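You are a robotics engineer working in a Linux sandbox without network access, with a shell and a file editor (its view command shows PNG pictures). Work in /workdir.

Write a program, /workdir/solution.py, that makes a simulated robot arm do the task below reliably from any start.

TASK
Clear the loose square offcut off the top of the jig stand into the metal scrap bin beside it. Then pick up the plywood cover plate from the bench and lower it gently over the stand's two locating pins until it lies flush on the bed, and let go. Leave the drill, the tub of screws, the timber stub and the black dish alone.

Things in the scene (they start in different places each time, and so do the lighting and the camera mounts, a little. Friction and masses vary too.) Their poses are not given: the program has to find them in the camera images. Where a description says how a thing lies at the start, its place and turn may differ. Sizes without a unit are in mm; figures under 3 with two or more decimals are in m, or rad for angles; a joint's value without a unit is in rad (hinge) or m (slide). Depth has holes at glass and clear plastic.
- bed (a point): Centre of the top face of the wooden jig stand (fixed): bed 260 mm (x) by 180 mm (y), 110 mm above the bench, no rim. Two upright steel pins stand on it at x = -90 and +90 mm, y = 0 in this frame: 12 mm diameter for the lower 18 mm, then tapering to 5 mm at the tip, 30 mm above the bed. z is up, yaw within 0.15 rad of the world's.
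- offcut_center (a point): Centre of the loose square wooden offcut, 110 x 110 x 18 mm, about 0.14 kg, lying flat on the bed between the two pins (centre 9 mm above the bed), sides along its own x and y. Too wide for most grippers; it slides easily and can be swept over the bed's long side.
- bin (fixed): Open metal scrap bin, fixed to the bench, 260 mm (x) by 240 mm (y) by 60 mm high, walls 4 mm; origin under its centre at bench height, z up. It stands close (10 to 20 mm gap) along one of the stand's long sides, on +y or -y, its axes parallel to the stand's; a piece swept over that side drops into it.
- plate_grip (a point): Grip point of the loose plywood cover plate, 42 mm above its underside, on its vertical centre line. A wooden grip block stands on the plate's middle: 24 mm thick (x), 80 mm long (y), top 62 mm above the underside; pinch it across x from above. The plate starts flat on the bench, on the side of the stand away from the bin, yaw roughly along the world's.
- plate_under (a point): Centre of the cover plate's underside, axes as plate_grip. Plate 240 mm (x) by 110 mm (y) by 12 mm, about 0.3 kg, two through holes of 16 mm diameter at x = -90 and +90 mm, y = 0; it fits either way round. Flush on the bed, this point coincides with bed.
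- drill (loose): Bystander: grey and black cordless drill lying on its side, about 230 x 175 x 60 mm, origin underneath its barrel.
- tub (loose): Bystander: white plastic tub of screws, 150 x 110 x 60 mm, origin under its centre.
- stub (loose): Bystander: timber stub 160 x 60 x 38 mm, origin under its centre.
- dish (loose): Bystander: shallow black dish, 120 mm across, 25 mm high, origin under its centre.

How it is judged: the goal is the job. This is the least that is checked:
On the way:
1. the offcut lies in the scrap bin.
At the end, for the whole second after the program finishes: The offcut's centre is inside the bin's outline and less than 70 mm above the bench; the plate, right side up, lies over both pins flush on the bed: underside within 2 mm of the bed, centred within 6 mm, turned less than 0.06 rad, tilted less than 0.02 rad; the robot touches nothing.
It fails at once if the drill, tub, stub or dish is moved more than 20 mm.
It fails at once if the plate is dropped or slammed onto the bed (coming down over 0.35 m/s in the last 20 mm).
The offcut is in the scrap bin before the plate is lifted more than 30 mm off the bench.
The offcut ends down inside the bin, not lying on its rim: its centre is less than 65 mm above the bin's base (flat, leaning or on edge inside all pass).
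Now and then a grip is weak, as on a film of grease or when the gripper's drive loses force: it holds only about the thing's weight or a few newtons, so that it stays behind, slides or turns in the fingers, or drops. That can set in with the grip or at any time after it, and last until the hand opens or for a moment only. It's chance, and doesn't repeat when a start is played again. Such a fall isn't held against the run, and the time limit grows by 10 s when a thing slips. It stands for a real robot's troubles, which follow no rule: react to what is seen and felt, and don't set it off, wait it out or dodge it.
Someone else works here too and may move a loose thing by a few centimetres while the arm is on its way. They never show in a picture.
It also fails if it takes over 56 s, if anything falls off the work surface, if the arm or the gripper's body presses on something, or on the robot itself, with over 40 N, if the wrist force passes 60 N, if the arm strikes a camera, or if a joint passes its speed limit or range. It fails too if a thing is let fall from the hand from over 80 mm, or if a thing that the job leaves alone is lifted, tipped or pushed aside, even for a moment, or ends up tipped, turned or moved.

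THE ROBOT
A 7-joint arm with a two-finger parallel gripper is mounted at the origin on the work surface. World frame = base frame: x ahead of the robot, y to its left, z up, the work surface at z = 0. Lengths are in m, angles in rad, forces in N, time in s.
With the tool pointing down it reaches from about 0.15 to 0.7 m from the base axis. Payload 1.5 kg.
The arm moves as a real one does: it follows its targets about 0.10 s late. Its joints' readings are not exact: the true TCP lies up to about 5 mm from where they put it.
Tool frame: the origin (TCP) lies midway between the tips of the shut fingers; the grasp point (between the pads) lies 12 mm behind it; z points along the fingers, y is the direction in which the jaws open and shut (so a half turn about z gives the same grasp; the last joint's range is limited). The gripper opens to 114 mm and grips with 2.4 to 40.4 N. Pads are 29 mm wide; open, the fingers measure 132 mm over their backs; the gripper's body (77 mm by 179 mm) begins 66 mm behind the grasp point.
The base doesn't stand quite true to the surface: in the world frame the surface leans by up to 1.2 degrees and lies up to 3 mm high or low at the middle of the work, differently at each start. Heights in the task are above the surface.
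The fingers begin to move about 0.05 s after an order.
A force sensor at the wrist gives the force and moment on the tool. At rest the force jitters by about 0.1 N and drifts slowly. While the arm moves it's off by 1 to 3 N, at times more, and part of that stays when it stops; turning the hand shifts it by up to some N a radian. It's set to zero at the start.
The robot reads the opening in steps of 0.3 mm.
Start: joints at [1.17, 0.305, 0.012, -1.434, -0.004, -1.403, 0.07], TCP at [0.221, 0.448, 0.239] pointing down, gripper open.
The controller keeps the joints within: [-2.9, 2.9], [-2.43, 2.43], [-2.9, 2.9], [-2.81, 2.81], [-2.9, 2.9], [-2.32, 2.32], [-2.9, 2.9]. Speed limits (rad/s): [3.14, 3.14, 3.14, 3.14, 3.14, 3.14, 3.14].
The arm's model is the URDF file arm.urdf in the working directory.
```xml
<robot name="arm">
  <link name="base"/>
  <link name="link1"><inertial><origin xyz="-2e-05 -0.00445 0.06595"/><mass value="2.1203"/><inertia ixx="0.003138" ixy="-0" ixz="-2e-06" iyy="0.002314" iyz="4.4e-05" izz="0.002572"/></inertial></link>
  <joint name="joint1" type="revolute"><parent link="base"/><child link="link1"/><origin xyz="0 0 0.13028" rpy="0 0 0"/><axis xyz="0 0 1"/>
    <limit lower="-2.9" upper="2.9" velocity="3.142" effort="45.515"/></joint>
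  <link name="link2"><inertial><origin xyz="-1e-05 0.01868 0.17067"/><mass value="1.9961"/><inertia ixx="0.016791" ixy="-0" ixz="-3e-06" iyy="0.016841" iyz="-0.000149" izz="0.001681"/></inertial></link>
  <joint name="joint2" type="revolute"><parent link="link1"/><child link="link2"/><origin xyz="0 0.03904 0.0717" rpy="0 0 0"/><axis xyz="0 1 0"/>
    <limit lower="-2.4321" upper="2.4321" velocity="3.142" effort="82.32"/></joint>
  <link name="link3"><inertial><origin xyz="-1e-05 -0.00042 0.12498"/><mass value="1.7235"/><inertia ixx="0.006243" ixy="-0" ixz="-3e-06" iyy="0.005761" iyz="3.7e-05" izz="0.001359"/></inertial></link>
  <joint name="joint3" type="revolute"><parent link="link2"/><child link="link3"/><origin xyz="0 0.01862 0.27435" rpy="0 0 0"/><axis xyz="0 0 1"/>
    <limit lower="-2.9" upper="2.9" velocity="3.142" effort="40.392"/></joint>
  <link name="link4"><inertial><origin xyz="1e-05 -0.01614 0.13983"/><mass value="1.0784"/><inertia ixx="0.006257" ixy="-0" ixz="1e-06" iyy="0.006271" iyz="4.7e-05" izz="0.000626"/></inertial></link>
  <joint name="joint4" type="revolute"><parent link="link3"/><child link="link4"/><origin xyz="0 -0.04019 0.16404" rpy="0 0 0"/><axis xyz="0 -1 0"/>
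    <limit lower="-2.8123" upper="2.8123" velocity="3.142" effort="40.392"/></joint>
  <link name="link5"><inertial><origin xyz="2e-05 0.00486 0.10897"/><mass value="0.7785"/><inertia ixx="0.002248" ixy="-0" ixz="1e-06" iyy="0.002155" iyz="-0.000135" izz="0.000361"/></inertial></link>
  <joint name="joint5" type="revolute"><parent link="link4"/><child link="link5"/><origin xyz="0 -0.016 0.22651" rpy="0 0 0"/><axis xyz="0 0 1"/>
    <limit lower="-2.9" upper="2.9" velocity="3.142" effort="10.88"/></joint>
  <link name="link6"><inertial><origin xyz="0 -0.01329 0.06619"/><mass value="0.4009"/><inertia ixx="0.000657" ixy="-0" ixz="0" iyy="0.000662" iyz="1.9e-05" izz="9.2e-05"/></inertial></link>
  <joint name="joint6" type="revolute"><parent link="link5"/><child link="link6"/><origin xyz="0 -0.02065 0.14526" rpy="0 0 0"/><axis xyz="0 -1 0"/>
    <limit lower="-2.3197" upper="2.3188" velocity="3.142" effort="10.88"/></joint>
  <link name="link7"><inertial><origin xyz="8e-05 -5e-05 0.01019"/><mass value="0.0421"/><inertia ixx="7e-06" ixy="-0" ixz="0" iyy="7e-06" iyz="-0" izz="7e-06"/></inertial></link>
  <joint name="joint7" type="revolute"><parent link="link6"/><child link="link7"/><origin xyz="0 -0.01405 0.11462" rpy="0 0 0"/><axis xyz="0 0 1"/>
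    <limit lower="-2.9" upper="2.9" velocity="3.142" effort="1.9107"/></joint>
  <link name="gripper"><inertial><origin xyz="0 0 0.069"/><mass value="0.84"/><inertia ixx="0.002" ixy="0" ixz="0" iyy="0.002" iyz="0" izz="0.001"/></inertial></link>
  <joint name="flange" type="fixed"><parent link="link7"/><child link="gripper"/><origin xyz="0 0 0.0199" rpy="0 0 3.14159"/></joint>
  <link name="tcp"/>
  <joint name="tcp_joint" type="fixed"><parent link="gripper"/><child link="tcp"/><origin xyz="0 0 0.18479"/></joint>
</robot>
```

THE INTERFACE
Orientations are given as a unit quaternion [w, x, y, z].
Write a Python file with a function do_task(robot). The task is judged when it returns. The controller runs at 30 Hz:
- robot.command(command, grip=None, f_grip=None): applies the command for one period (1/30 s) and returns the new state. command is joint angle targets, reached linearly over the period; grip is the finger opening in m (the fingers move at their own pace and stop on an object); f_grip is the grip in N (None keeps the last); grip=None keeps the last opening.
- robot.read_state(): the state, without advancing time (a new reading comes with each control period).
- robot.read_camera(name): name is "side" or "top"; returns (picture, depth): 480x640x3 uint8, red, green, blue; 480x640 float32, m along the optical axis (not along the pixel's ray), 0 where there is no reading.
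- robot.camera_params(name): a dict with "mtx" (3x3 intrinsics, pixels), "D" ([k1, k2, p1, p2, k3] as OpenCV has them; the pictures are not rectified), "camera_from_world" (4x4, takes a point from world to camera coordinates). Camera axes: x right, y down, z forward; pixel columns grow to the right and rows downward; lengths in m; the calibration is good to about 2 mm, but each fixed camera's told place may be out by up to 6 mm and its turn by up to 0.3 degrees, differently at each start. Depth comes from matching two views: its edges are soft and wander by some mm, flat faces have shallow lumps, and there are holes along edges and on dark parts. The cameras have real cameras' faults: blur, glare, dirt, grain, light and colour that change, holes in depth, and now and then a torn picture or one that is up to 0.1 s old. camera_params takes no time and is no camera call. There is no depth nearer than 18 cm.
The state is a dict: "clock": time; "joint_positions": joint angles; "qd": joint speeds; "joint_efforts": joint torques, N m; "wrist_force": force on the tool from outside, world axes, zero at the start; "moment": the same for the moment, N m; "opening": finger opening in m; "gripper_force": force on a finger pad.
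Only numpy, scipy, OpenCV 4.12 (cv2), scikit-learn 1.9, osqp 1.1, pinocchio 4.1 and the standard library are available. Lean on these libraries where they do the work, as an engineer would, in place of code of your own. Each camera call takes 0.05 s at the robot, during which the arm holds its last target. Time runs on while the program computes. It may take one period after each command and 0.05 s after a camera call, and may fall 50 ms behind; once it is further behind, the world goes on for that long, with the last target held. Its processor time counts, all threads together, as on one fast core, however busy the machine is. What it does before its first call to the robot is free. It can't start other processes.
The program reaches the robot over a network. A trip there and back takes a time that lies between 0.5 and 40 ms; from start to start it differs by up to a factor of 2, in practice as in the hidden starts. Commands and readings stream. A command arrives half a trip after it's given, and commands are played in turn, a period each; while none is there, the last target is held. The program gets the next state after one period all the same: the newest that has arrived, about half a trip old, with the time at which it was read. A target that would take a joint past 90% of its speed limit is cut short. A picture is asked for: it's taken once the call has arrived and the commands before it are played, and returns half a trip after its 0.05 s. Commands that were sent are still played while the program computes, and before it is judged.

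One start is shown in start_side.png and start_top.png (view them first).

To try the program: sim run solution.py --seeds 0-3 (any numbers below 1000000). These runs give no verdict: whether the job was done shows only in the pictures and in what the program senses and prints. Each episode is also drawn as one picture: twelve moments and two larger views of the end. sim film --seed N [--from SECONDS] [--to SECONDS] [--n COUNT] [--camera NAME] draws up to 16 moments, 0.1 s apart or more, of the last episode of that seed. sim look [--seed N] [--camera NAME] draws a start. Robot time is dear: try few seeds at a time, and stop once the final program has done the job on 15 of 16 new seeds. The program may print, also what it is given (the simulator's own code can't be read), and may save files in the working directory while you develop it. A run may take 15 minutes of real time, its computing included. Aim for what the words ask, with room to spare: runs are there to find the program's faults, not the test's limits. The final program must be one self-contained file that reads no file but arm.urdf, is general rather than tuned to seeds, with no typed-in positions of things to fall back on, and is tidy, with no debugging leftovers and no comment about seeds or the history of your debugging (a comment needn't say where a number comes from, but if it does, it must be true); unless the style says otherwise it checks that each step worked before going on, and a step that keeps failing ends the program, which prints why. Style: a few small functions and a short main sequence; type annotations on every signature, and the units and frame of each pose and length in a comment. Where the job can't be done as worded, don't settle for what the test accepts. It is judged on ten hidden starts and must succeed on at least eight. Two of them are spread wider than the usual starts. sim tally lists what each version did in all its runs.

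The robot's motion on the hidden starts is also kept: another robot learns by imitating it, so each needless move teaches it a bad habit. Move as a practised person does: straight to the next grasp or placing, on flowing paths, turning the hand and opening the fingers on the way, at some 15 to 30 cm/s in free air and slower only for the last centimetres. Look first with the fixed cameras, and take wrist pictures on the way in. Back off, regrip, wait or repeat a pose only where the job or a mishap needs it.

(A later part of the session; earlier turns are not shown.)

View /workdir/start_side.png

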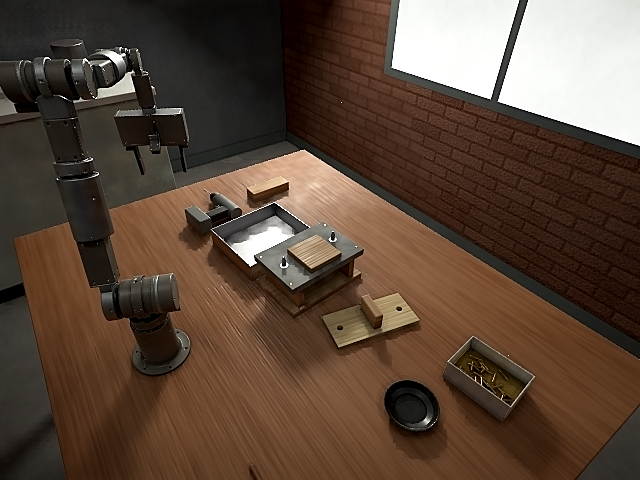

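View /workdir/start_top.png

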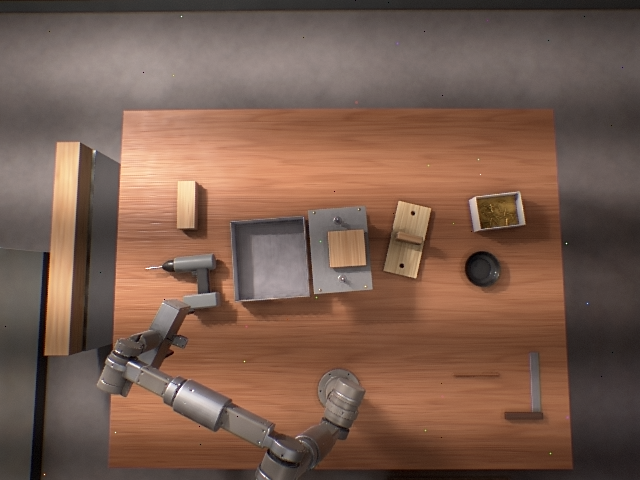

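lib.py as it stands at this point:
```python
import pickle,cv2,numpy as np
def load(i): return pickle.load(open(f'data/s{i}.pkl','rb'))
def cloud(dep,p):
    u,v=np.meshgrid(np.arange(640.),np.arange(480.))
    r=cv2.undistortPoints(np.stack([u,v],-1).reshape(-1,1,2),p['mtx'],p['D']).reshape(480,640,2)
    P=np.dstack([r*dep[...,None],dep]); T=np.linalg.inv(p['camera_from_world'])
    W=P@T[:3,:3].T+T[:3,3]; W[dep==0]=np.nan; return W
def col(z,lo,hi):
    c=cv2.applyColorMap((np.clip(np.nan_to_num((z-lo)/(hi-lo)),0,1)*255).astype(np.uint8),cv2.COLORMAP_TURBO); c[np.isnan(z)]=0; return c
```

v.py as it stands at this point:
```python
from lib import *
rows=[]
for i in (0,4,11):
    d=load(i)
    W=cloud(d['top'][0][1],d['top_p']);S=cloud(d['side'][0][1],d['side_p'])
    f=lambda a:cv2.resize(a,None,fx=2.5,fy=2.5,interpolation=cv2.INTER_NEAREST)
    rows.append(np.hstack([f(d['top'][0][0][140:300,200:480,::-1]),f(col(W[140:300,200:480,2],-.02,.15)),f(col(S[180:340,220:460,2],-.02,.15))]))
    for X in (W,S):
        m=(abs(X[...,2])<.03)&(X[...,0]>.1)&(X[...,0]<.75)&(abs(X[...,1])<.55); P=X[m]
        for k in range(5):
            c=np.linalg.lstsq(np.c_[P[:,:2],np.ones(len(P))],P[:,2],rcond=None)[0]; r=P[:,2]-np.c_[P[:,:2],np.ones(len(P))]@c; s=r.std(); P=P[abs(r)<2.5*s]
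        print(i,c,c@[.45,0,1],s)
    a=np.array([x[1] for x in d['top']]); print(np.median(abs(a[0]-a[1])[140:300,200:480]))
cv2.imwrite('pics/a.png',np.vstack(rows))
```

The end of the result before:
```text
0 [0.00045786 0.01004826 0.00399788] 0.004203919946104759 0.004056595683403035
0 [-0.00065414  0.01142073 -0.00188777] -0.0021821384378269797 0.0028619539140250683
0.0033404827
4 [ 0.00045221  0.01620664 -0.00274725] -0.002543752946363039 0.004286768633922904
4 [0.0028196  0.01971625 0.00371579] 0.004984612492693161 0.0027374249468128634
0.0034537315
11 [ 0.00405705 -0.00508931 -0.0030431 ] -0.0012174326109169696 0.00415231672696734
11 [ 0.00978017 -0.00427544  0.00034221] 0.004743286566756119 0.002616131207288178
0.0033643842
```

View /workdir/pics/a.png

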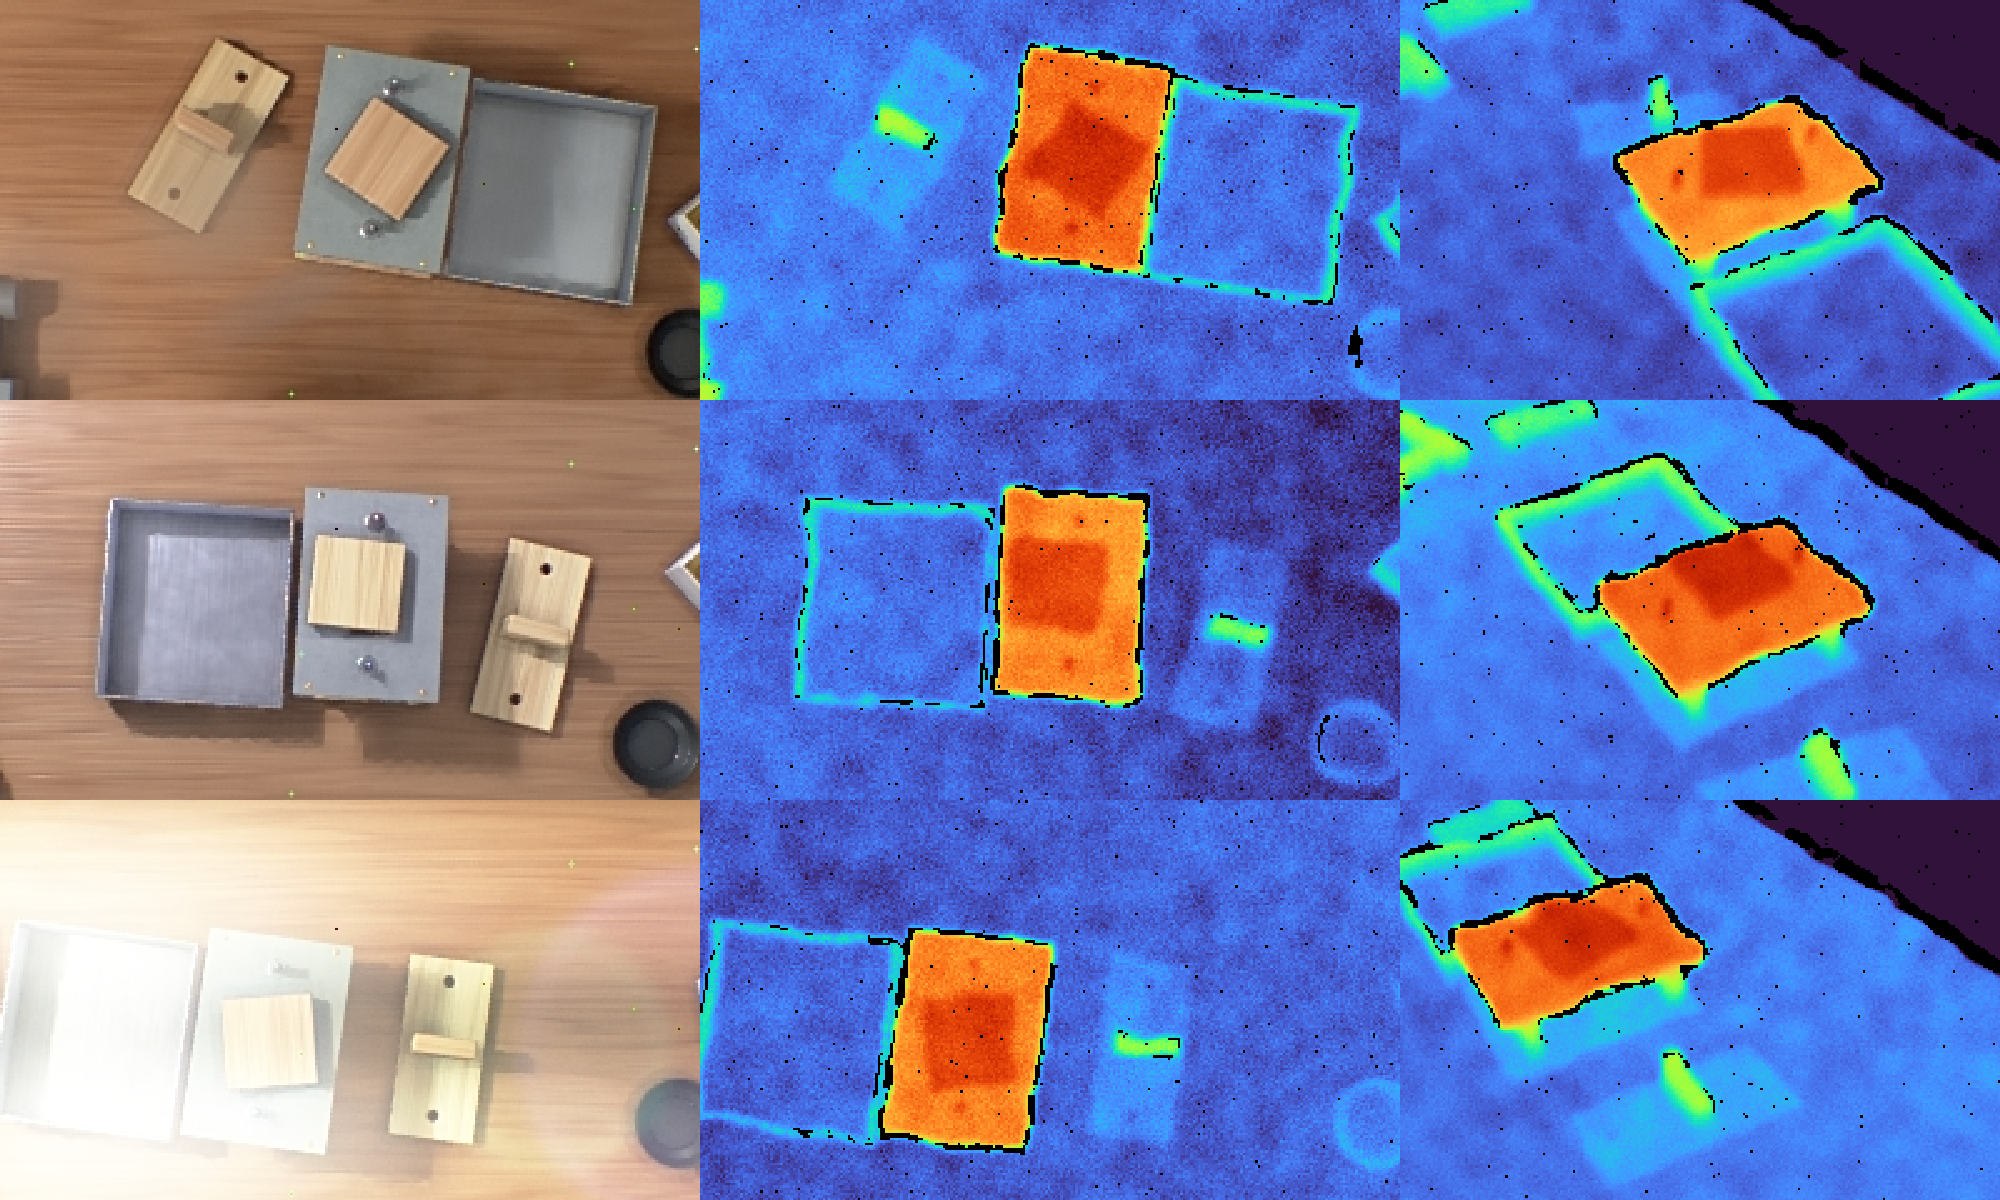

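```bash
cd /workdir; cat > v.py <<'E'
from lib import *
rows=[]
for i in (0,8,6):
    d=load(i)
    f=lambda a:cv2.resize(a,None,fx=4,fy=4,interpolation=cv2.INTER_CUBIC)
    x={0:240,8:210,6:280}[i]; y={0:150,8:145,6:180}[i]
    rows.append(np.hstack([f(d['top'][0][0][y:y+120,x:x+200,::-1]),f(d['side'][0][0][{0:195,8:190,6:230}[i]:,240:440,::-1][:120])]))
cv2.imwrite('pics/a.png',np.vstack(rows))
import pinocchio as pin
m=pin.buildModelFromUrdf('arm.urdf');D=m.createData()
pin.framesForwardKinematics(m,D,np.array([1.17, 0.305, 0.012, -1.434, -0.004, -1.403, 0.07]));print(D.oMf[m.getFrameId('tcp')])
for n in('top','side'):print(np.linalg.inv(d[n+'_p']['camera_from_world'])[:3,3])
E
python v.py
```

View /workdir/pics/a.png

```text
  R =
    0.442763     0.896639  0.000168612
    0.896639    -0.442763 -0.000485762
-0.000360898  0.000366261           -1
  p = 0.221342 0.448252 0.238406

[0.37969731 0.02783366 1.42192231]
[-0.03832599 -0.682278    0.87383458]
```

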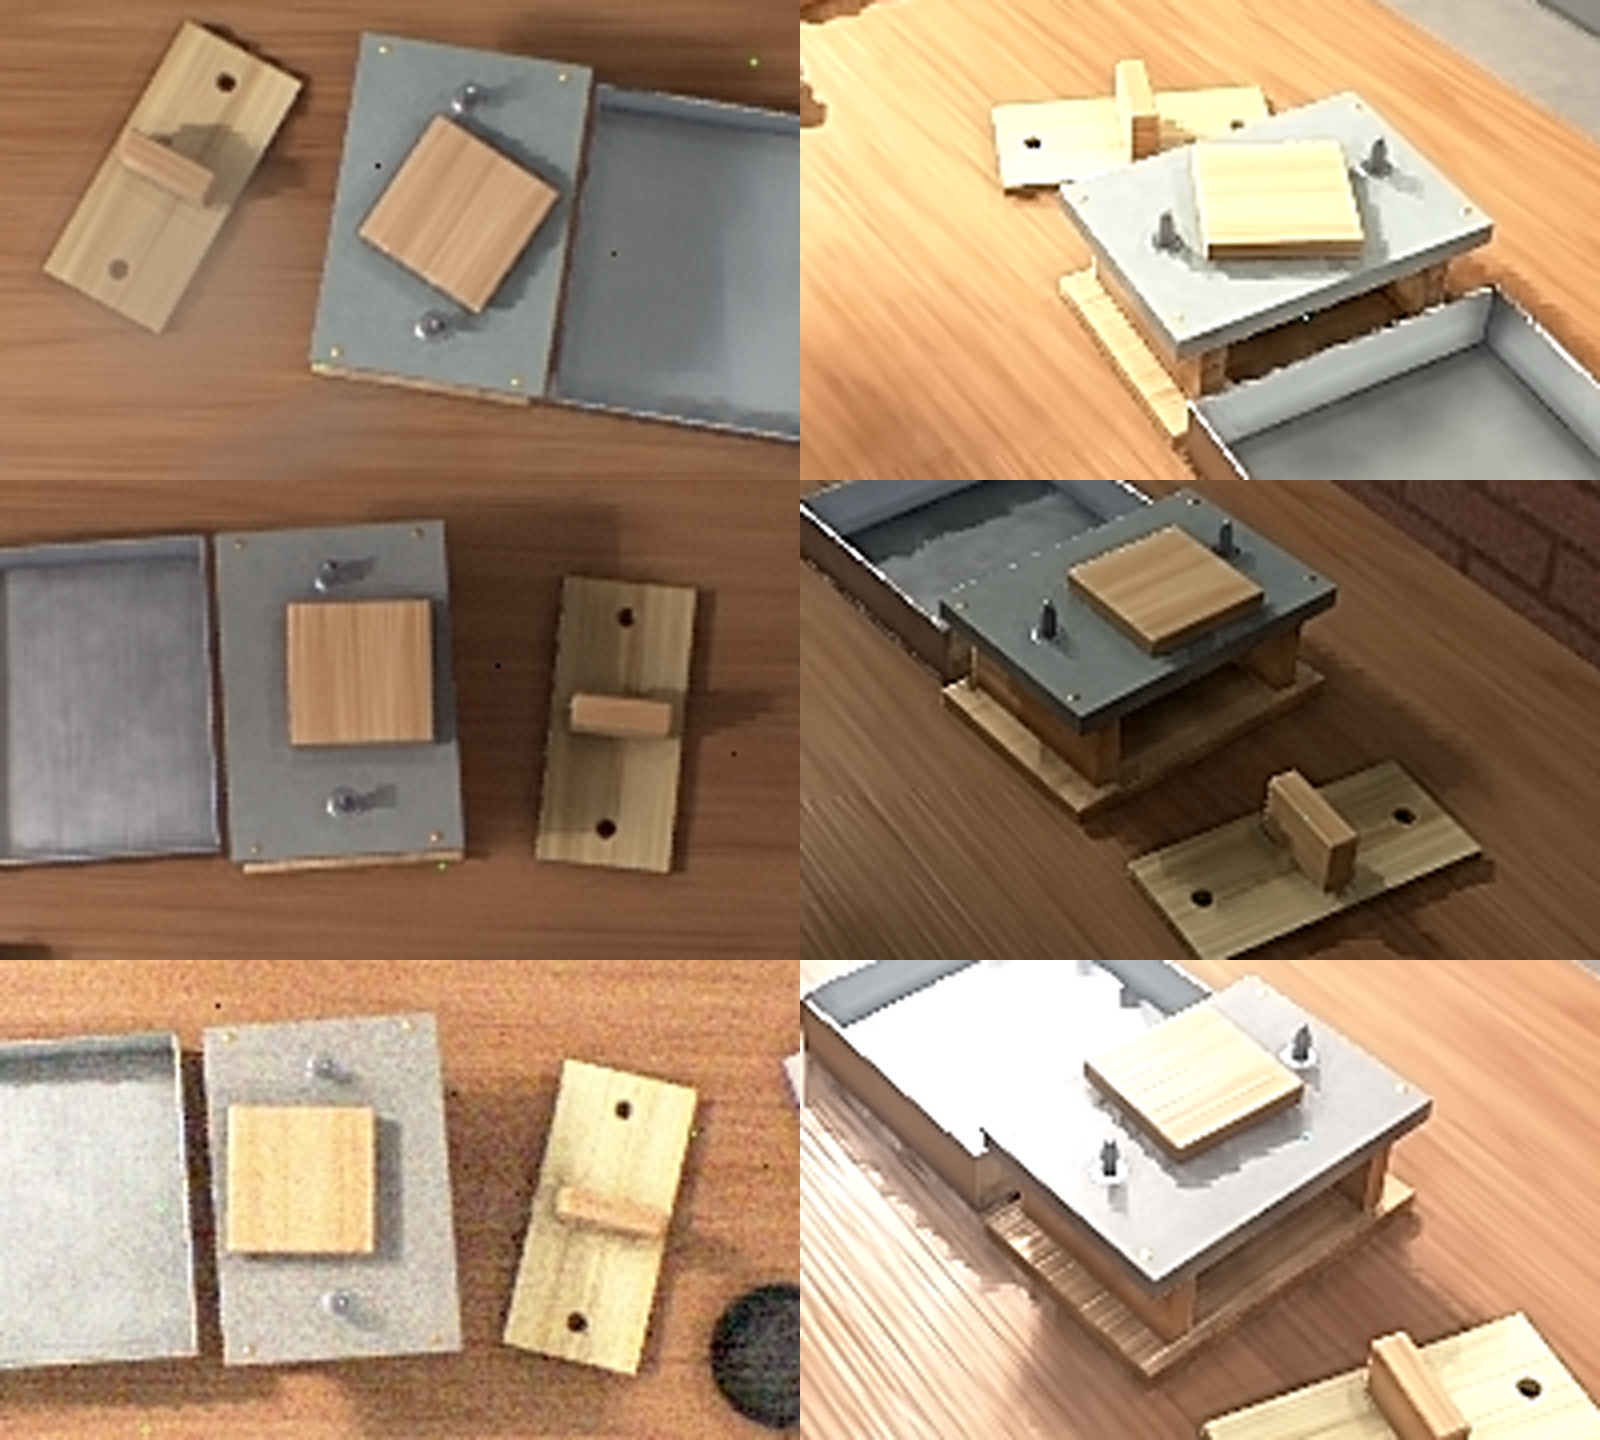

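```bash
cd /workdir; cat > p1.py <<'E'
"""Sweep the offcut into the scrap bin, then seat the cover plate over the stand's pins.

Lengths are in m, angles in rad, forces in N, times in s. A pose is a 4x4 matrix. Poses are in the
bench frame unless a comment says otherwise: the world frame, leaned and raised so that the bench
top is z = 0. A move is (x, y, z, roll, pitch, yaw) along and about a pose's own axes.
"""
from dataclasses import dataclass
from typing import Any, Callable, Iterator, Sequence

import cv2
import numpy as np
import pinocchio as pin
from scipy.ndimage import gaussian_filter1d
from scipy.optimize import differential_evolution
from scipy.spatial.transform import Rotation, Slerp

cv2.setNumThreads(1)
Array = np.ndarray

BED_SIZE = np.array([0.260, 0.180, 0.016])     # stand frame; the top slab only
BED_HEIGHT = 0.110                             # above the bench
PIN_X, PIN_HEIGHT = 0.090, 0.030               # bed frame
OFFCUT_SIZE = np.array([0.110, 0.110, 0.018])  # offcut frame
BIN_SIZE = np.array([0.260, 0.240, 0.060])     # bin frame
BIN_GAP = 0.015                                # between stand and bin
PLATE_SIZE = np.array([0.240, 0.110, 0.012])   # plate frame, origin in the underside
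BLOCK_SIZE = np.array([0.024, 0.080, 0.050])   # plate frame
HOLE_RADIUS = 0.008
WORK_MIDDLE = np.array([0.45, 0.0])            # world x, y about which the bench is levelled


class StepFailed(Exception):
    """A step could not be done; the message says why."""


# ---------------------------------------------------------------- geometry

def moves(steps: Array) -> Array:
    """Poses (n, 4, 4) for moves (n, 6)."""
    poses = np.tile(np.eye(4), (len(steps), 1, 1))
    poses[:, :3, :3] = Rotation.from_euler("xyz", steps[:, 3:]).as_matrix()
    poses[:, :3, 3] = steps[:, :3]
    return poses


def move(x: float = 0, y: float = 0, z: float = 0, roll: float = 0, pitch: float = 0, yaw: float = 0) -> Array:
    return moves(np.array([[x, y, z, roll, pitch, yaw]], float))[0]


def apply(pose: Array, points: Array) -> Array:
    """Points (..., 3), taken from the pose's frame to its parent's."""
    return points @ pose[:3, :3].T + pose[:3, 3]


def relative(frame: Array, pose: Array) -> Array:
    """The move that leads from `frame` to `pose`."""
    local = np.linalg.inv(frame) @ pose
    return np.r_[local[:3, 3], Rotation.from_matrix(local[:3, :3]).as_euler("xyz")]


# ---------------------------------------------------------------- models of the things

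@dataclass
class Model:
    """Samples of a thing in its own frame."""
    solid: Array    # (n, 3) points on its upper faces
    air: Array      # (m, 3) points just beside those faces
    edges: Array    # (k, 5, 3) short pieces of its edges
    faces: Array    # (k, 2, 3) normals of the two faces that meet in each piece
    stubs: Array    # (k, 5, 3) unit directions along the pieces


def box_model(size: Array, top: float, grid: tuple[int, int], lower_edges: bool = True) -> Model:
    """A box about the z axis whose upper face is at z = top."""
    half = size[:2] / 2
    xs, ys = (np.linspace(-1, 1, n) * (h - 0.007) for n, h in zip(grid, half))
    solid = [(x, y, top) for x in xs for y in ys]
    air = [(x, s * (half[1] + 0.009), top) for x in xs for s in (-1, 1)]
    air += [(s * (half[0] + 0.009), y, top) for y in ys for s in (-1, 1)]
    edges, faces, stubs = [], [], []
    unit = np.eye(3)
    for along, across in ((0, 1), (1, 0)):
        count = max(1, round(size[along] / 0.022))
        pieces = np.linspace(-1, 1, count * 5).reshape(count, 5, 1) * (half[along] - 0.004) * unit[along]
        for side in (-1, 1):
            for z, up in ((top, 1), (top - size[2], -1))[:1 + lower_edges]:
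                edges += list(pieces + side * half[across] * unit[across] + z * unit[2])
                faces += [(side * unit[across], up * unit[2])] * count
                stubs += [np.tile(unit[along], (5, 1))] * count
    return Model(*(np.array(a, float) for a in (solid, air, edges, faces, stubs)))


def plate_model() -> Model:
    board = box_model(PLATE_SIZE, PLATE_SIZE[2], (8, 4))
    block = box_model(BLOCK_SIZE, PLATE_SIZE[2] + BLOCK_SIZE[2], (2, 6), lower_edges=False)
    turn = np.arange(8)[:, None] * np.pi / 4 + np.linspace(-0.3, 0.3, 5)
    ring = np.dstack([np.cos(turn), np.sin(turn), 0 * turn])
    holes = [ring * HOLE_RADIUS + (x, 0, PLATE_SIZE[2]) for x in (-PIN_X, PIN_X)]
    around = np.cross((0, 0, 1), ring)
    return Model(np.vstack([board.solid, block.solid]), np.vstack([board.air, block.air]),
                 np.vstack([board.edges, block.edges, *holes]),
                 np.vstack([board.faces, block.faces, np.tile((0.0, 0.0, 1.0), (16, 2, 1))]),
                 np.vstack([board.stubs, block.stubs, around, around]))


BED = box_model(BED_SIZE, 0.0, (8, 6))
OFFCUT = box_model(OFFCUT_SIZE, OFFCUT_SIZE[2] / 2, (5, 5))
PLATE = plate_model()


# ---------------------------------------------------------------- cameras

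@dataclass
class View:
    """A rectified picture with its depth (m along the optical axis, NaN where there is none)."""
    picture: Array
    depth: Array
    mtx: Array
    pose: Array     # of the camera

    def project(self, points: Array) -> tuple[Array, Array]:
        """Pixels (..., 2) and depths of points (..., 3)."""
        local = apply(np.linalg.inv(self.pose), points) @ self.mtx.T
        return local[..., :2] / local[..., 2:], local[..., 2]

    def gaps(self, points: Array) -> Array:
        """How far behind each point the seen surface lies: negative if the point is hidden."""
        pixels, depths = self.project(points)
        index = (pixels + 0.5).astype(np.int32)
        return self.depth[index[..., 1].clip(0, 479), index[..., 0].clip(0, 639)] - depths

    def cloud(self, step: int) -> Array:
        """Seen points (n, 3), from every step-th pixel."""
        rows, cols = np.mgrid[:480:step, :640:step]
        rays = np.dstack([cols, rows, np.ones_like(rows)]) @ np.linalg.inv(self.mtx).T
        depth = self.depth[::step, ::step]
        return apply(self.pose, (rays * depth[..., None])[np.isfinite(depth)])


class Camera:
    def __init__(self, robot: Any, name: str) -> None:
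        params = robot.camera_params(name)
        self.robot, self.name, self.mtx = robot, name, np.array(params["mtx"])
        self.pose = np.linalg.inv(params["camera_from_world"])   # world frame until levelled, then bench
        self.maps = cv2.initUndistortRectifyMap(self.mtx, np.array(params["D"]), None, self.mtx, (640, 480), cv2.CV_32FC1)

    def look(self) -> View:
        picture, depth = self.robot.read_camera(self.name)
        depth = cv2.remap(cv2.medianBlur(depth, 3), *self.maps, cv2.INTER_NEAREST)
        picture = cv2.remap(picture, *self.maps, cv2.INTER_CUBIC)
        return View(picture, np.where(depth > 0, depth, np.nan), self.mtx, self.pose)


def bench_plane(view: View) -> Array:
    """The bench's slopes along world x and y and its world height at WORK_MIDDLE."""
    points = view.cloud(4)
    points[:, :2] -= WORK_MIDDLE
    points = points[(np.abs(points) < (0.33, 0.55, 0.03)).all(axis=1)]
    terms = np.c_[points[:, :2], np.ones(len(points))]
    keep = np.ones(len(points), bool)
    for limit in (0.012, 0.008, 0.006, 0.006, 0.006):
        plane = np.linalg.lstsq(terms[keep], points[keep, 2], rcond=None)[0]
        keep = np.abs(terms @ plane - points[:, 2]) < limit
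    return plane


def plane_frame(plane: Array) -> Array:
    """World pose of the frame that has the plane as z = 0."""
    return move(*WORK_MIDDLE, plane[2], roll=plane[1], pitch=-plane[0]) @ move(*-WORK_MIDDLE)


# ---------------------------------------------------------------- fitting models to views

def depth_scores(model: Model, poses: Array, views: Sequence[View]) -> Array:
    """For each pose, how well the depth bears out the model: 1 at best, hidden parts count 0."""
    points = np.vstack([model.solid, model.air]) @ poses[:, :3, :3].transpose(0, 2, 1) + poses[:, None, :3, 3]
    count, total = len(model.solid), np.zeros(len(poses))
    for view in views:
        gaps = np.nan_to_num(view.gaps(points), nan=-1.0)
        solid = np.interp(gaps[:, :count], (-0.05, -0.014, -0.002, 0.002, 0.014), (0, -0.3, 1, 1, -1))
        air = np.interp(gaps[:, count:], (-0.05, -0.014, 0.002, 0.010), (0, -1, -1, 0))
        total += solid.mean(axis=1) + air.mean(axis=1)
    return total / len(views)


def search(model: Model, guess: Array, reach: Sequence[float], views: Sequence[View], effort: int = 1) -> tuple[Array, float]:
    """Pose within the move +-reach of the guess that fits the depth best, and its score."""
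    free = np.flatnonzero(reach)
    span = np.array(reach)[free]

    def poses(values: Array) -> Array:
        steps = np.zeros((len(values), 6))
        steps[:, free] = values
        return guess @ moves(steps)

    def cost(values: Array) -> Array:
        return -depth_scores(model, poses(values.T), views)

    trials = np.random.default_rng(0).uniform(-span, span, (300 * effort, len(free)))
    trials[0] = 0
    best = trials[np.argsort(cost(trials.T))[:24 + 6 * effort]]
    result = differential_evolution(cost, list(zip(-span, span)), init=best, maxiter=12 + 3 * effort, tol=0, rng=0,
                                    mutation=(0.4, 0.9), recombination=0.9, polish=False, vectorized=True, updating="deferred")
    return poses(result.x[None])[0], -result.fun


OFFSETS = np.arange(-6, 6.01, 0.25)   # pixels across an edge


def edge_profiles(model: Model, pose: Array, view: View) -> tuple[Array, Array]:
    """For each visible piece of edge: contrast (0..1) at OFFSETS, and its shift in pixels per unit move."""
    eye = apply(np.linalg.inv(pose), view.pose[:3, 3]) - model.edges[:, 2]
    facing = np.einsum("kfi,ki->kf", model.faces, eye / np.linalg.norm(eye, axis=1, keepdims=True))
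    hidden = (view.gaps(apply(pose, model.edges)) < -0.025).any(axis=1)
    seen = (facing.max(axis=1) > 0.15) & ~hidden
    if not seen.any():
        return np.zeros((0, len(OFFSETS))), np.zeros((0, 6))
    edges = model.edges[seen]
    pixels = view.project(apply(pose, edges))[0]
    along = view.project(apply(pose, edges + 1e-3 * model.stubs[seen]))[0] - pixels
    across = along[..., ::-1] * (1, -1) / np.linalg.norm(along, axis=-1, keepdims=True)
    grid = (pixels[:, :, None] + across[:, :, None] * OFFSETS[:, None]).reshape(-1, len(OFFSETS), 2).astype(np.float32)
    colours = cv2.remap(view.picture, grid, None, cv2.INTER_CUBIC).reshape(len(edges), 5, -1, 3).mean(axis=1)
    contrast = np.linalg.norm(gaussian_filter1d(colours, 2.0, axis=1, order=1), axis=2) * 4
    contrast /= contrast.max(axis=1, keepdims=True) + 8
    shifts = [((view.project(apply(pose @ nudge, edges))[0] - pixels) * across).sum(axis=2).mean(axis=1) * 1e4
              for nudge in moves(np.eye(6) * 1e-4)]
    return contrast, np.array(shifts).T


def refine(model: Model, pose: Array, spread: Sequence[float], views: Sequence[View]) -> tuple[Array, float]:
    """Lay the model's edges on those in the pictures. `spread` is the move by which the pose may be
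    out (one sigma). Returns the pose and the mean contrast under the edges."""
    spread = np.array(spread) + 1e-6
    step = np.zeros(6)
    for tries in (400, 1):
        contrast, shifts = (np.vstack(part) for part in zip(*(edge_profiles(model, pose, view) for view in views)))
        if len(contrast) < 8:
            return pose, 0.0
        steps = np.random.default_rng(0).normal(0, spread, (tries, 6))
        steps[0] = 0
        rows = np.arange(len(contrast))

        def under(candidates: Array) -> Array:
            index = np.rint((candidates @ shifts.T - OFFSETS[0]) * 4).astype(int).clip(0, len(OFFSETS) - 1)
            return contrast[rows, index].mean(axis=1)

        steps = steps[np.argsort(-under(steps))[:5]]
        for width in (1.0, 1.0, 0.8, 0.8, 0.6, 0.6, 0.6, 0.6):
            now = steps @ shifts.T
            weights = contrast ** 3 * np.exp(-0.5 * ((OFFSETS - now[..., None]) / width) ** 2)
            mass = weights.sum(axis=2) + 1e-9
            found = weights @ OFFSETS / mass
            trust = mass / (mass + 0.5)
            normal = np.einsum("nk,ki,kj->nij", trust, shifts, shifts) + np.diag(0.1 / spread ** 2)
            steps = np.linalg.solve(normal, ((trust * found) @ shifts)[..., None])[..., 0]
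        scores = under(steps)
        pose = pose @ move(*steps[scores.argmax()])
    return pose, float(scores.max())
E
cat > t1.py <<'E'
from p1 import *
import lib,time,sys
class R:
    def __init__(s,d): s.d=d; s.k=0
    def camera_params(s,n): return s.d[n+'_p']
    def read_camera(s,n): return s.d[n][s.k]
def draw(v,items,c0,sz=(110,70),f=4):
    px=v.project(c0)[0].astype(int); x0,y0=px[0]-sz[0],px[1]-sz[1]
    im=cv2.resize(cv2.getRectSubPix(v.picture,(2*sz[0]+1,2*sz[1]+1),(float(px[0]),float(px[1])))[...,::-1],None,fx=f,fy=f,interpolation=cv2.INTER_CUBIC)
    for m,p in items:
        for q in v.project(apply(p,m.edges[:,2]))[0]: cv2.circle(im,tuple(np.rint((q-(x0,y0)+.5)*f-.5).astype(int).tolist()),1,(255,0,0),-1)
    return im
np.set_printoptions(precision=1,suppress=True,linewidth=200)
if __name__=='__main__':
  rows=[]
  for i in range(12):
    r=R(lib.load(i)); cams=[Camera(r,n) for n in('top','side')]
    for r.k in range(2):
        t=time.process_time()
        if r.k==0:
            vs=[c.look() for c in cams]; pl=[bench_plane(v) for v in vs]
            for c,p in zip(cams,pl): c.pose=np.linalg.inv(plane_frame(p))@c.pose
            print(i,'planes',pl[0]*1e3,pl[1]*1e3)
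        vs=[c.look() for c in cams]
        P=vs[0].cloud(2); P=P[(abs(P-(.5,0,.12))<(.3,.3,.022)).all(1)]; c=np.median(P,0)
        b,s=search(BED,move(c[0],c[1],BED_HEIGHT),(.04,.04,0,0,0,.3),vs[:1])
        bt,e1=refine(BED,b,(.003,.003,0,0,0,.02),vs[:1])
        b2,s2=search(BED,bt,(.025,.025,0,0,0,.03),vs[1:])
        bs,e2=refine(BED,b2,(.003,.003,0,0,0,.02),vs[1:])
        Q=[apply(np.linalg.inv(bb),v.cloud(1)) for v,bb in zip(vs,(bt,bs))]; zz=[np.median(q[(abs(abs(q[:,0])-.11)<.01)&(abs(q[:,1])<.07)&(abs(q[:,2])<.02),2])*1e3 for q in Q]
        vs[1].pose=bt@np.linalg.inv(bs)@vs[1].pose
        o,so=search(OFFCUT,bt@move(z=.009),(.04,.07,0,0,0,.8),vs); o2,eo=refine(OFFCUT,o,(.003,.003,0,0,0,.04),vs)
        t1=time.process_time()
        res=[search(PLATE,bt@move(0,sg*.25,-.11),(.15,.11,0,0,0,.9),vs[:1],4) for sg in(1,-1)]
        p,sp=max(res,key=lambda a:a[1]); t2=time.process_time()
        pt,ep=refine(PLATE,p,(.003,.003,0,0,0,.03),vs[:1]);ps,ep2=refine(PLATE,pt,(.003,.003,0,0,0,.03),vs[1:]); t3=time.process_time()
        k=[0,1,5];F=lambda a,b:relative(a,b)[k]*1e3
        print(f'  bed',F(np.eye(4),bt),f'{s:.2f} {s2:.2f} e {e1:.2f} {e2:.2f}',F(b,bt),'side',F(bt,bs),np.array(zz),'off',F(bt,o2),f'{so:.2f} {eo:.2f}','pl',F(bt,pt),f'{res[0][1]:.2f} {res[1][1]:.2f} e {ep:.2f} {ep2:.2f}',F(p,pt),F(pt,ps),f't {t2-t1:.2f} {t3-t2:.3f}')
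    if i in(0,4,6,11): rows.append(np.hstack([draw(v,[(BED,bt),(OFFCUT,o2),(PLATE,pt)],(bt[:3,3]+pt[:3,3])/2,(100,55)) for v in vs]))
  cv2.imwrite('pics/a.png',np.vstack(rows))
E
OMP_NUM_THREADS=1 python t1.py
```

View /workdir/pics/a.png

```text
0 planes [-1.5 10.   3.7] [-2.  11.5 -2.5]
  bed [ 574.8  -61.4 -147.5] 0.40 0.37 e 0.77 0.66 [-4.6 -1.6 12.5] side [-2.9 -1.6  3.7] [-0.4 -0.6] off [  -2.9   -3.8 -433.9] 0.71 0.77 pl [  12.4  229.2 -351.3] 0.63 -0.23 e 0.80 0.74 [ 0.4  3.  17.3] [-1.2  0.8  9.9] t 0.04 0.007
  bed [ 574.9  -61.4 -147.4] 0.45 0.41 e 0.77 0.66 [-2.8  2.1 16.8] side [-2.9 -1.6  3.6] [0.2 0.1] off [  -2.9   -3.8 -433.5] 0.76 0.77 pl [  12.5  229.2 -351.4] 0.64 -0.16 e 0.80 0.74 [-1.4 -0.2  3.9] [-1.3  0.8  9.8] t 0.04 0.007
1 planes [-15.8   2.7   3.1] [-15.1  -1.5  -5.2]
  bed [553.1  33.6 139.1] 0.39 0.44 e 0.68 0.57 [  3.2   6.7 -27.9] side [ 3.7 -9.9 -8.5] [-0.8 -2. ] off [-9.2 14.3 47.8] 0.78 0.64 pl [ -5.8 223.   23.1] 0.78 -0.20 e 0.82 0.66 [-0.9  0.5 25.2] [-2.   2.2 -1.4] t 0.04 0.008
  bed [553.1  33.6 139.3] 0.36 0.39 e 0.66 0.58 [ -7.7   7.3 -32.1] side [ 3.7 -9.8 -8.9] [ 0.3 -2. ] off [-9.2 14.3 47.2] 0.80 0.65 pl [ -5.7 223.   22.9] 0.71 -0.22 e 0.82 0.66 [-3.   1.5 22.2] [-2.2  2.1 -1.2] t 0.04 0.007
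2 planes [ 6.2 15.3  8.1] [ 8.6 15.1  1.6]
  bed [ 556.8   72.2 -122.5] 0.26 0.40 e 0.75 0.63 [  -0.6    0.1 -124.2] side [7.5 1.  1.5] [-2.2 -2.1] off [  5.   -3.6 187.5] 0.60 0.68 pl [   7.   226.3 -247.9] 0.46 -0.29 e 0.82 0.78 [  0.    2.3 -16.8] [-3.6  1.3  2.5] t 0.04 0.007
  bed [ 556.9   72.1 -124. ] 0.30 0.45 e 0.75 0.63 [  8.3  -8.3 -13.6] side [7.4 1.  3. ] [-1.8 -1.6] off [  5.   -3.6 188.8] 0.73 0.69 pl [   6.6  226.4 -246.5] 0.46 -0.31 e 0.83 0.77 [ -0.2   3.  -16.9] [-3.1  1.1 -1.1] t 0.04 0.008
3 planes [-10.9  -2.6  -3.8] [-11.   -2.9   2.9]
  bed [ 615.6   -3.3 -128.4] 0.46 0.45 e 0.70 0.58 [   5.1   -7.5 -108.7] side [-1.4 -6.   0.5] [-0.9 -0.5] off [  6.4  24.4 187.7] 0.60 0.67 pl [  4.6 223.4 -18.9] 0.46 -0.22 e 0.81 0.79 [  3.   -2.5 -19. ] [-1.3 -0.8  4.1] t 0.04 0.007
  bed [ 615.4   -3.3 -128.6] 0.34 0.32 e 0.70 0.58 [ 11.5   1.8 -54.8] side [-1.2 -6.   2.4] [-2.1 -1.4] off [  6.5  24.4 186.7] 0.54 0.67 pl [  4.8 223.4 -18.5] 0.46 -0.24 e 0.82 0.79 [ 3.9  3.8 -5.2] [-1.1 -1.2 -2.5] t 0.04 0.008
4 planes [-1.  16.7 -3. ] [ 2.3 19.8  4.7]
  bed [522.8 -59.3 -65.8] 0.38 0.55 e 0.87 0.56 [-5.8 -5.7 15.9] side [-1.1 -1.9  3.6] [-1.3 -0.2] off [  9.9  19.8 -46.5] 0.84 0.71 pl [ -26.6 -220.  -187. ] -0.25 0.62 e 0.86 0.74 [1.7 2.8 1.5] [-0.6  0.9  1.4] t 0.04 0.008
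  bed [522.8 -59.3 -65.8] 0.43 0.49 e 0.87 0.55 [  5.3  -4.6 -16.4] side [-1.1 -1.9  3.5] [-0.9 -0.9] off [  9.9  19.8 -46.2] 0.80 0.72 pl [ -26.6 -220.  -187.1] -0.24 0.59 e 0.86 0.74 [-0.2  5.4 32.3] [-0.6  1.   1.5] t 0.04 0.008
5 planes [20.6  1.1  2.1] [23.4  1.4 -1.8]
  bed [581.3  27.2  25.7] 0.40 0.43 e 0.82 0.62 [ -4.5   2.1 -70.2] side [ 1.6  1.7 -3.2] [-0.9  0.2] off [ 0.9 15.  72.3] 0.56 0.72 pl [-15.5 223.8  11.4] 0.66 -0.15 e 0.86 0.80 [ 1.7  0.5 10.1] [-0.8 -0.3  1.6] t 0.04 0.007
  bed [581.3  27.2  26. ] 0.31 0.42 e 0.81 0.62 [   8.3   -1.2 -146. ] side [ 1.6  1.6 -3.5] [-1.3 -0.4] off [ 0.9 15.1 72.4] 0.62 0.72 pl [-15.5 223.8  11.2] 0.54 -0.14 e 0.85 0.80 [ 2.6  3.6 50.7] [-0.8 -0.2  2.1] t 0.04 0.007
6 planes [-13.4  -7.7   2.8] [-15.9  -4.   -2.9]
  bed [488.4 -78.2  81.6] 0.39 0.52 e 0.90 0.56 [  8.7  -5.3 117. ] side [-10.5   1.9   3.9] [-1.3 -0.4] off [  6.2  23.7 -74.3] 0.63 0.69 pl [ -28.5 -226.3 -303.7] -0.15 0.58 e 0.84 0.71 [ 3.2 -0.4  7.9] [-0.   1.2  1.6] t 0.04 0.008
  bed [488.3 -78.1  82.4] 0.37 0.58 e 0.91 0.56 [  5.1  -2.9 -14.9] side [-10.5   1.6   2.9] [-2.1 -1.2] off [  6.1  23.7 -72.4] 0.74 0.69 pl [ -28.6 -226.4 -303.7] -0.07 0.59 e 0.85 0.71 [  3.2  -1.1 -23.3] [0.  1.5 1.9] t 0.04 0.008
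7 planes [-11.7   1.8   0.7] [-10.7   2.8  11.3]
  bed [497.3  80.7 -34.4] 0.44 0.24 e 0.83 0.52 [ 1.  -6.8 44.1] side [-2.8 -0.3 -0.8] [-1.1 -1.9] off [ 1.2 -5.  34.4] 0.77 0.75 pl [  11.4 -228.8  241.8] -0.21 0.71 e 0.82 0.73 [  0.9   3.4 -14.7] [0.1 2.8 1.1] t 0.04 0.008
  bed [497.4  80.7 -34.6] 0.45 0.39 e 0.85 0.52 [  2.2   1.9 -21.9] side [-2.5 -0.2 -1.4] [ 0.6 -1.6] off [ 1.1 -4.9 34.8] 0.75 0.73 pl [  11.4 -228.8  242. ] -0.21 0.65 e 0.82 0.72 [  4.    3.6 -43.6] [-0.1  2.9  2.2] t 0.04 0.008
8 planes [-5.  -2.6 -1. ] [-7.9 -4.5 -3.7]
  bed [590.5 123.2  85.2] 0.48 0.52 e 0.65 0.54 [-5.1  0.9 27.5] side [ 1.2 -1.2  0.7] [-1.8 -0.8] off [  9.7 -18.5 -33. ] 0.70 0.75 pl [ -23.6 -225.4 -168.1] -0.23 0.60 e 0.80 0.71 [-0.4  5.6  9.6] [-0.4 -0.3 -4.1] t 0.04 0.008
  bed [590.5 123.2  85.3] 0.45 0.58 e 0.66 0.55 [ 6.6  1.8 28.6] side [ 1.2 -1.2  0.4] [-1.9 -0.6] off [  9.7 -18.5 -33.1] 0.68 0.76 pl [ -23.6 -225.4 -168.1] -0.27 0.59 e 0.80 0.71 [2.9 3.6 5. ] [-0.3 -0.3 -4. ] t 0.04 0.008
9 planes [12.3 14.4  5. ] [ 9.9 15.5  2. ]
  bed [473.5 -25.6 -79.3] 0.34 0.49 e 0.88 0.64 [  7.5  -2.9 -10.4] side [-3.4  3.3  0.9] [-2.5 -0.1] off [-1.3 18.7 82.7] 0.75 0.64 pl [  -7.7  227.7 -154.7] 0.65 -0.26 e 0.86 0.74 [ -0.9   1.9 -29. ] [-0.6  1.9  0.9] t 0.04 0.008
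  bed [473.5 -25.5 -79.4] 0.35 0.49 e 0.88 0.62 [ -9.4  -0.2 -13. ] side [-3.4  3.3  0.8] [-2.2  0.5] off [-1.3 18.7 83.3] 0.77 0.64 pl [  -7.7  227.7 -154.6] 0.54 -0.19 e 0.86 0.74 [ -1.   -0.3 -15.3] [-0.7  1.9  2.2] t 0.04 0.008
10 planes [-15.5  11.4   0.1] [-12.7  10.1   0.2]
  bed [ 607.9   61.2 -105.6] 0.39 0.51 e 0.76 0.59 [ 5.6  4.9 15. ] side [5.9 7.8 0.1] [-1.6 -0.3] off [   5.2   16.6 -143.1] 0.80 0.74 pl [   1.   221.5 -114.1] 0.50 -0.17 e 0.84 0.74 [ 2.6 -1.3 15.6] [-1.2  0.3  1.6] t 0.04 0.008
  bed [ 608.    61.2 -105.2] 0.34 0.51 e 0.75 0.60 [ 5.  -1.8 24.8] side [5.8 7.9 0.6] [-1.  -0.9] off [   5.2   16.5 -138.9] 0.63 0.71 pl [   1.   221.5 -114.3] 0.48 -0.20 e 0.84 0.71 [ 2.5  1.2 -0.1] [-0.8  0.4  3.9] t 0.04 0.008
11 planes [ 3.7 -5.  -1.5] [ 9.3 -4.5  4.5]
  bed [ 448.4   97.4 -140.1] 0.34 0.39 e 0.81 0.57 [  5.2  -0.1 -18.9] side [ 6.3 -1.8  6.8] [-1.7 -1.1] off [ -2.3  -3.4 205.5] 0.56 0.57 pl [  26.9 -223.3    7.6] -0.24 0.66 e 0.80 0.69 [  2.1  -1.3 -18.8] [-0.3  1.7 -3.9] t 0.05 0.009
  bed [ 448.7   97.4 -141. ] 0.39 0.35 e 0.82 0.41 [ -5.2   5.1 -21.5] side [-17.1  -1.2  -5.9] [-1.1 -1.3] off [ 20.1  -2.2 199. ] 0.38 0.24 pl [  27.  -223.3    8.7] -0.30 0.65 e 0.79 0.47 [-3.  -1.7 34.6] [ 1.4  1.  10.8] t 0.04 0.008
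```

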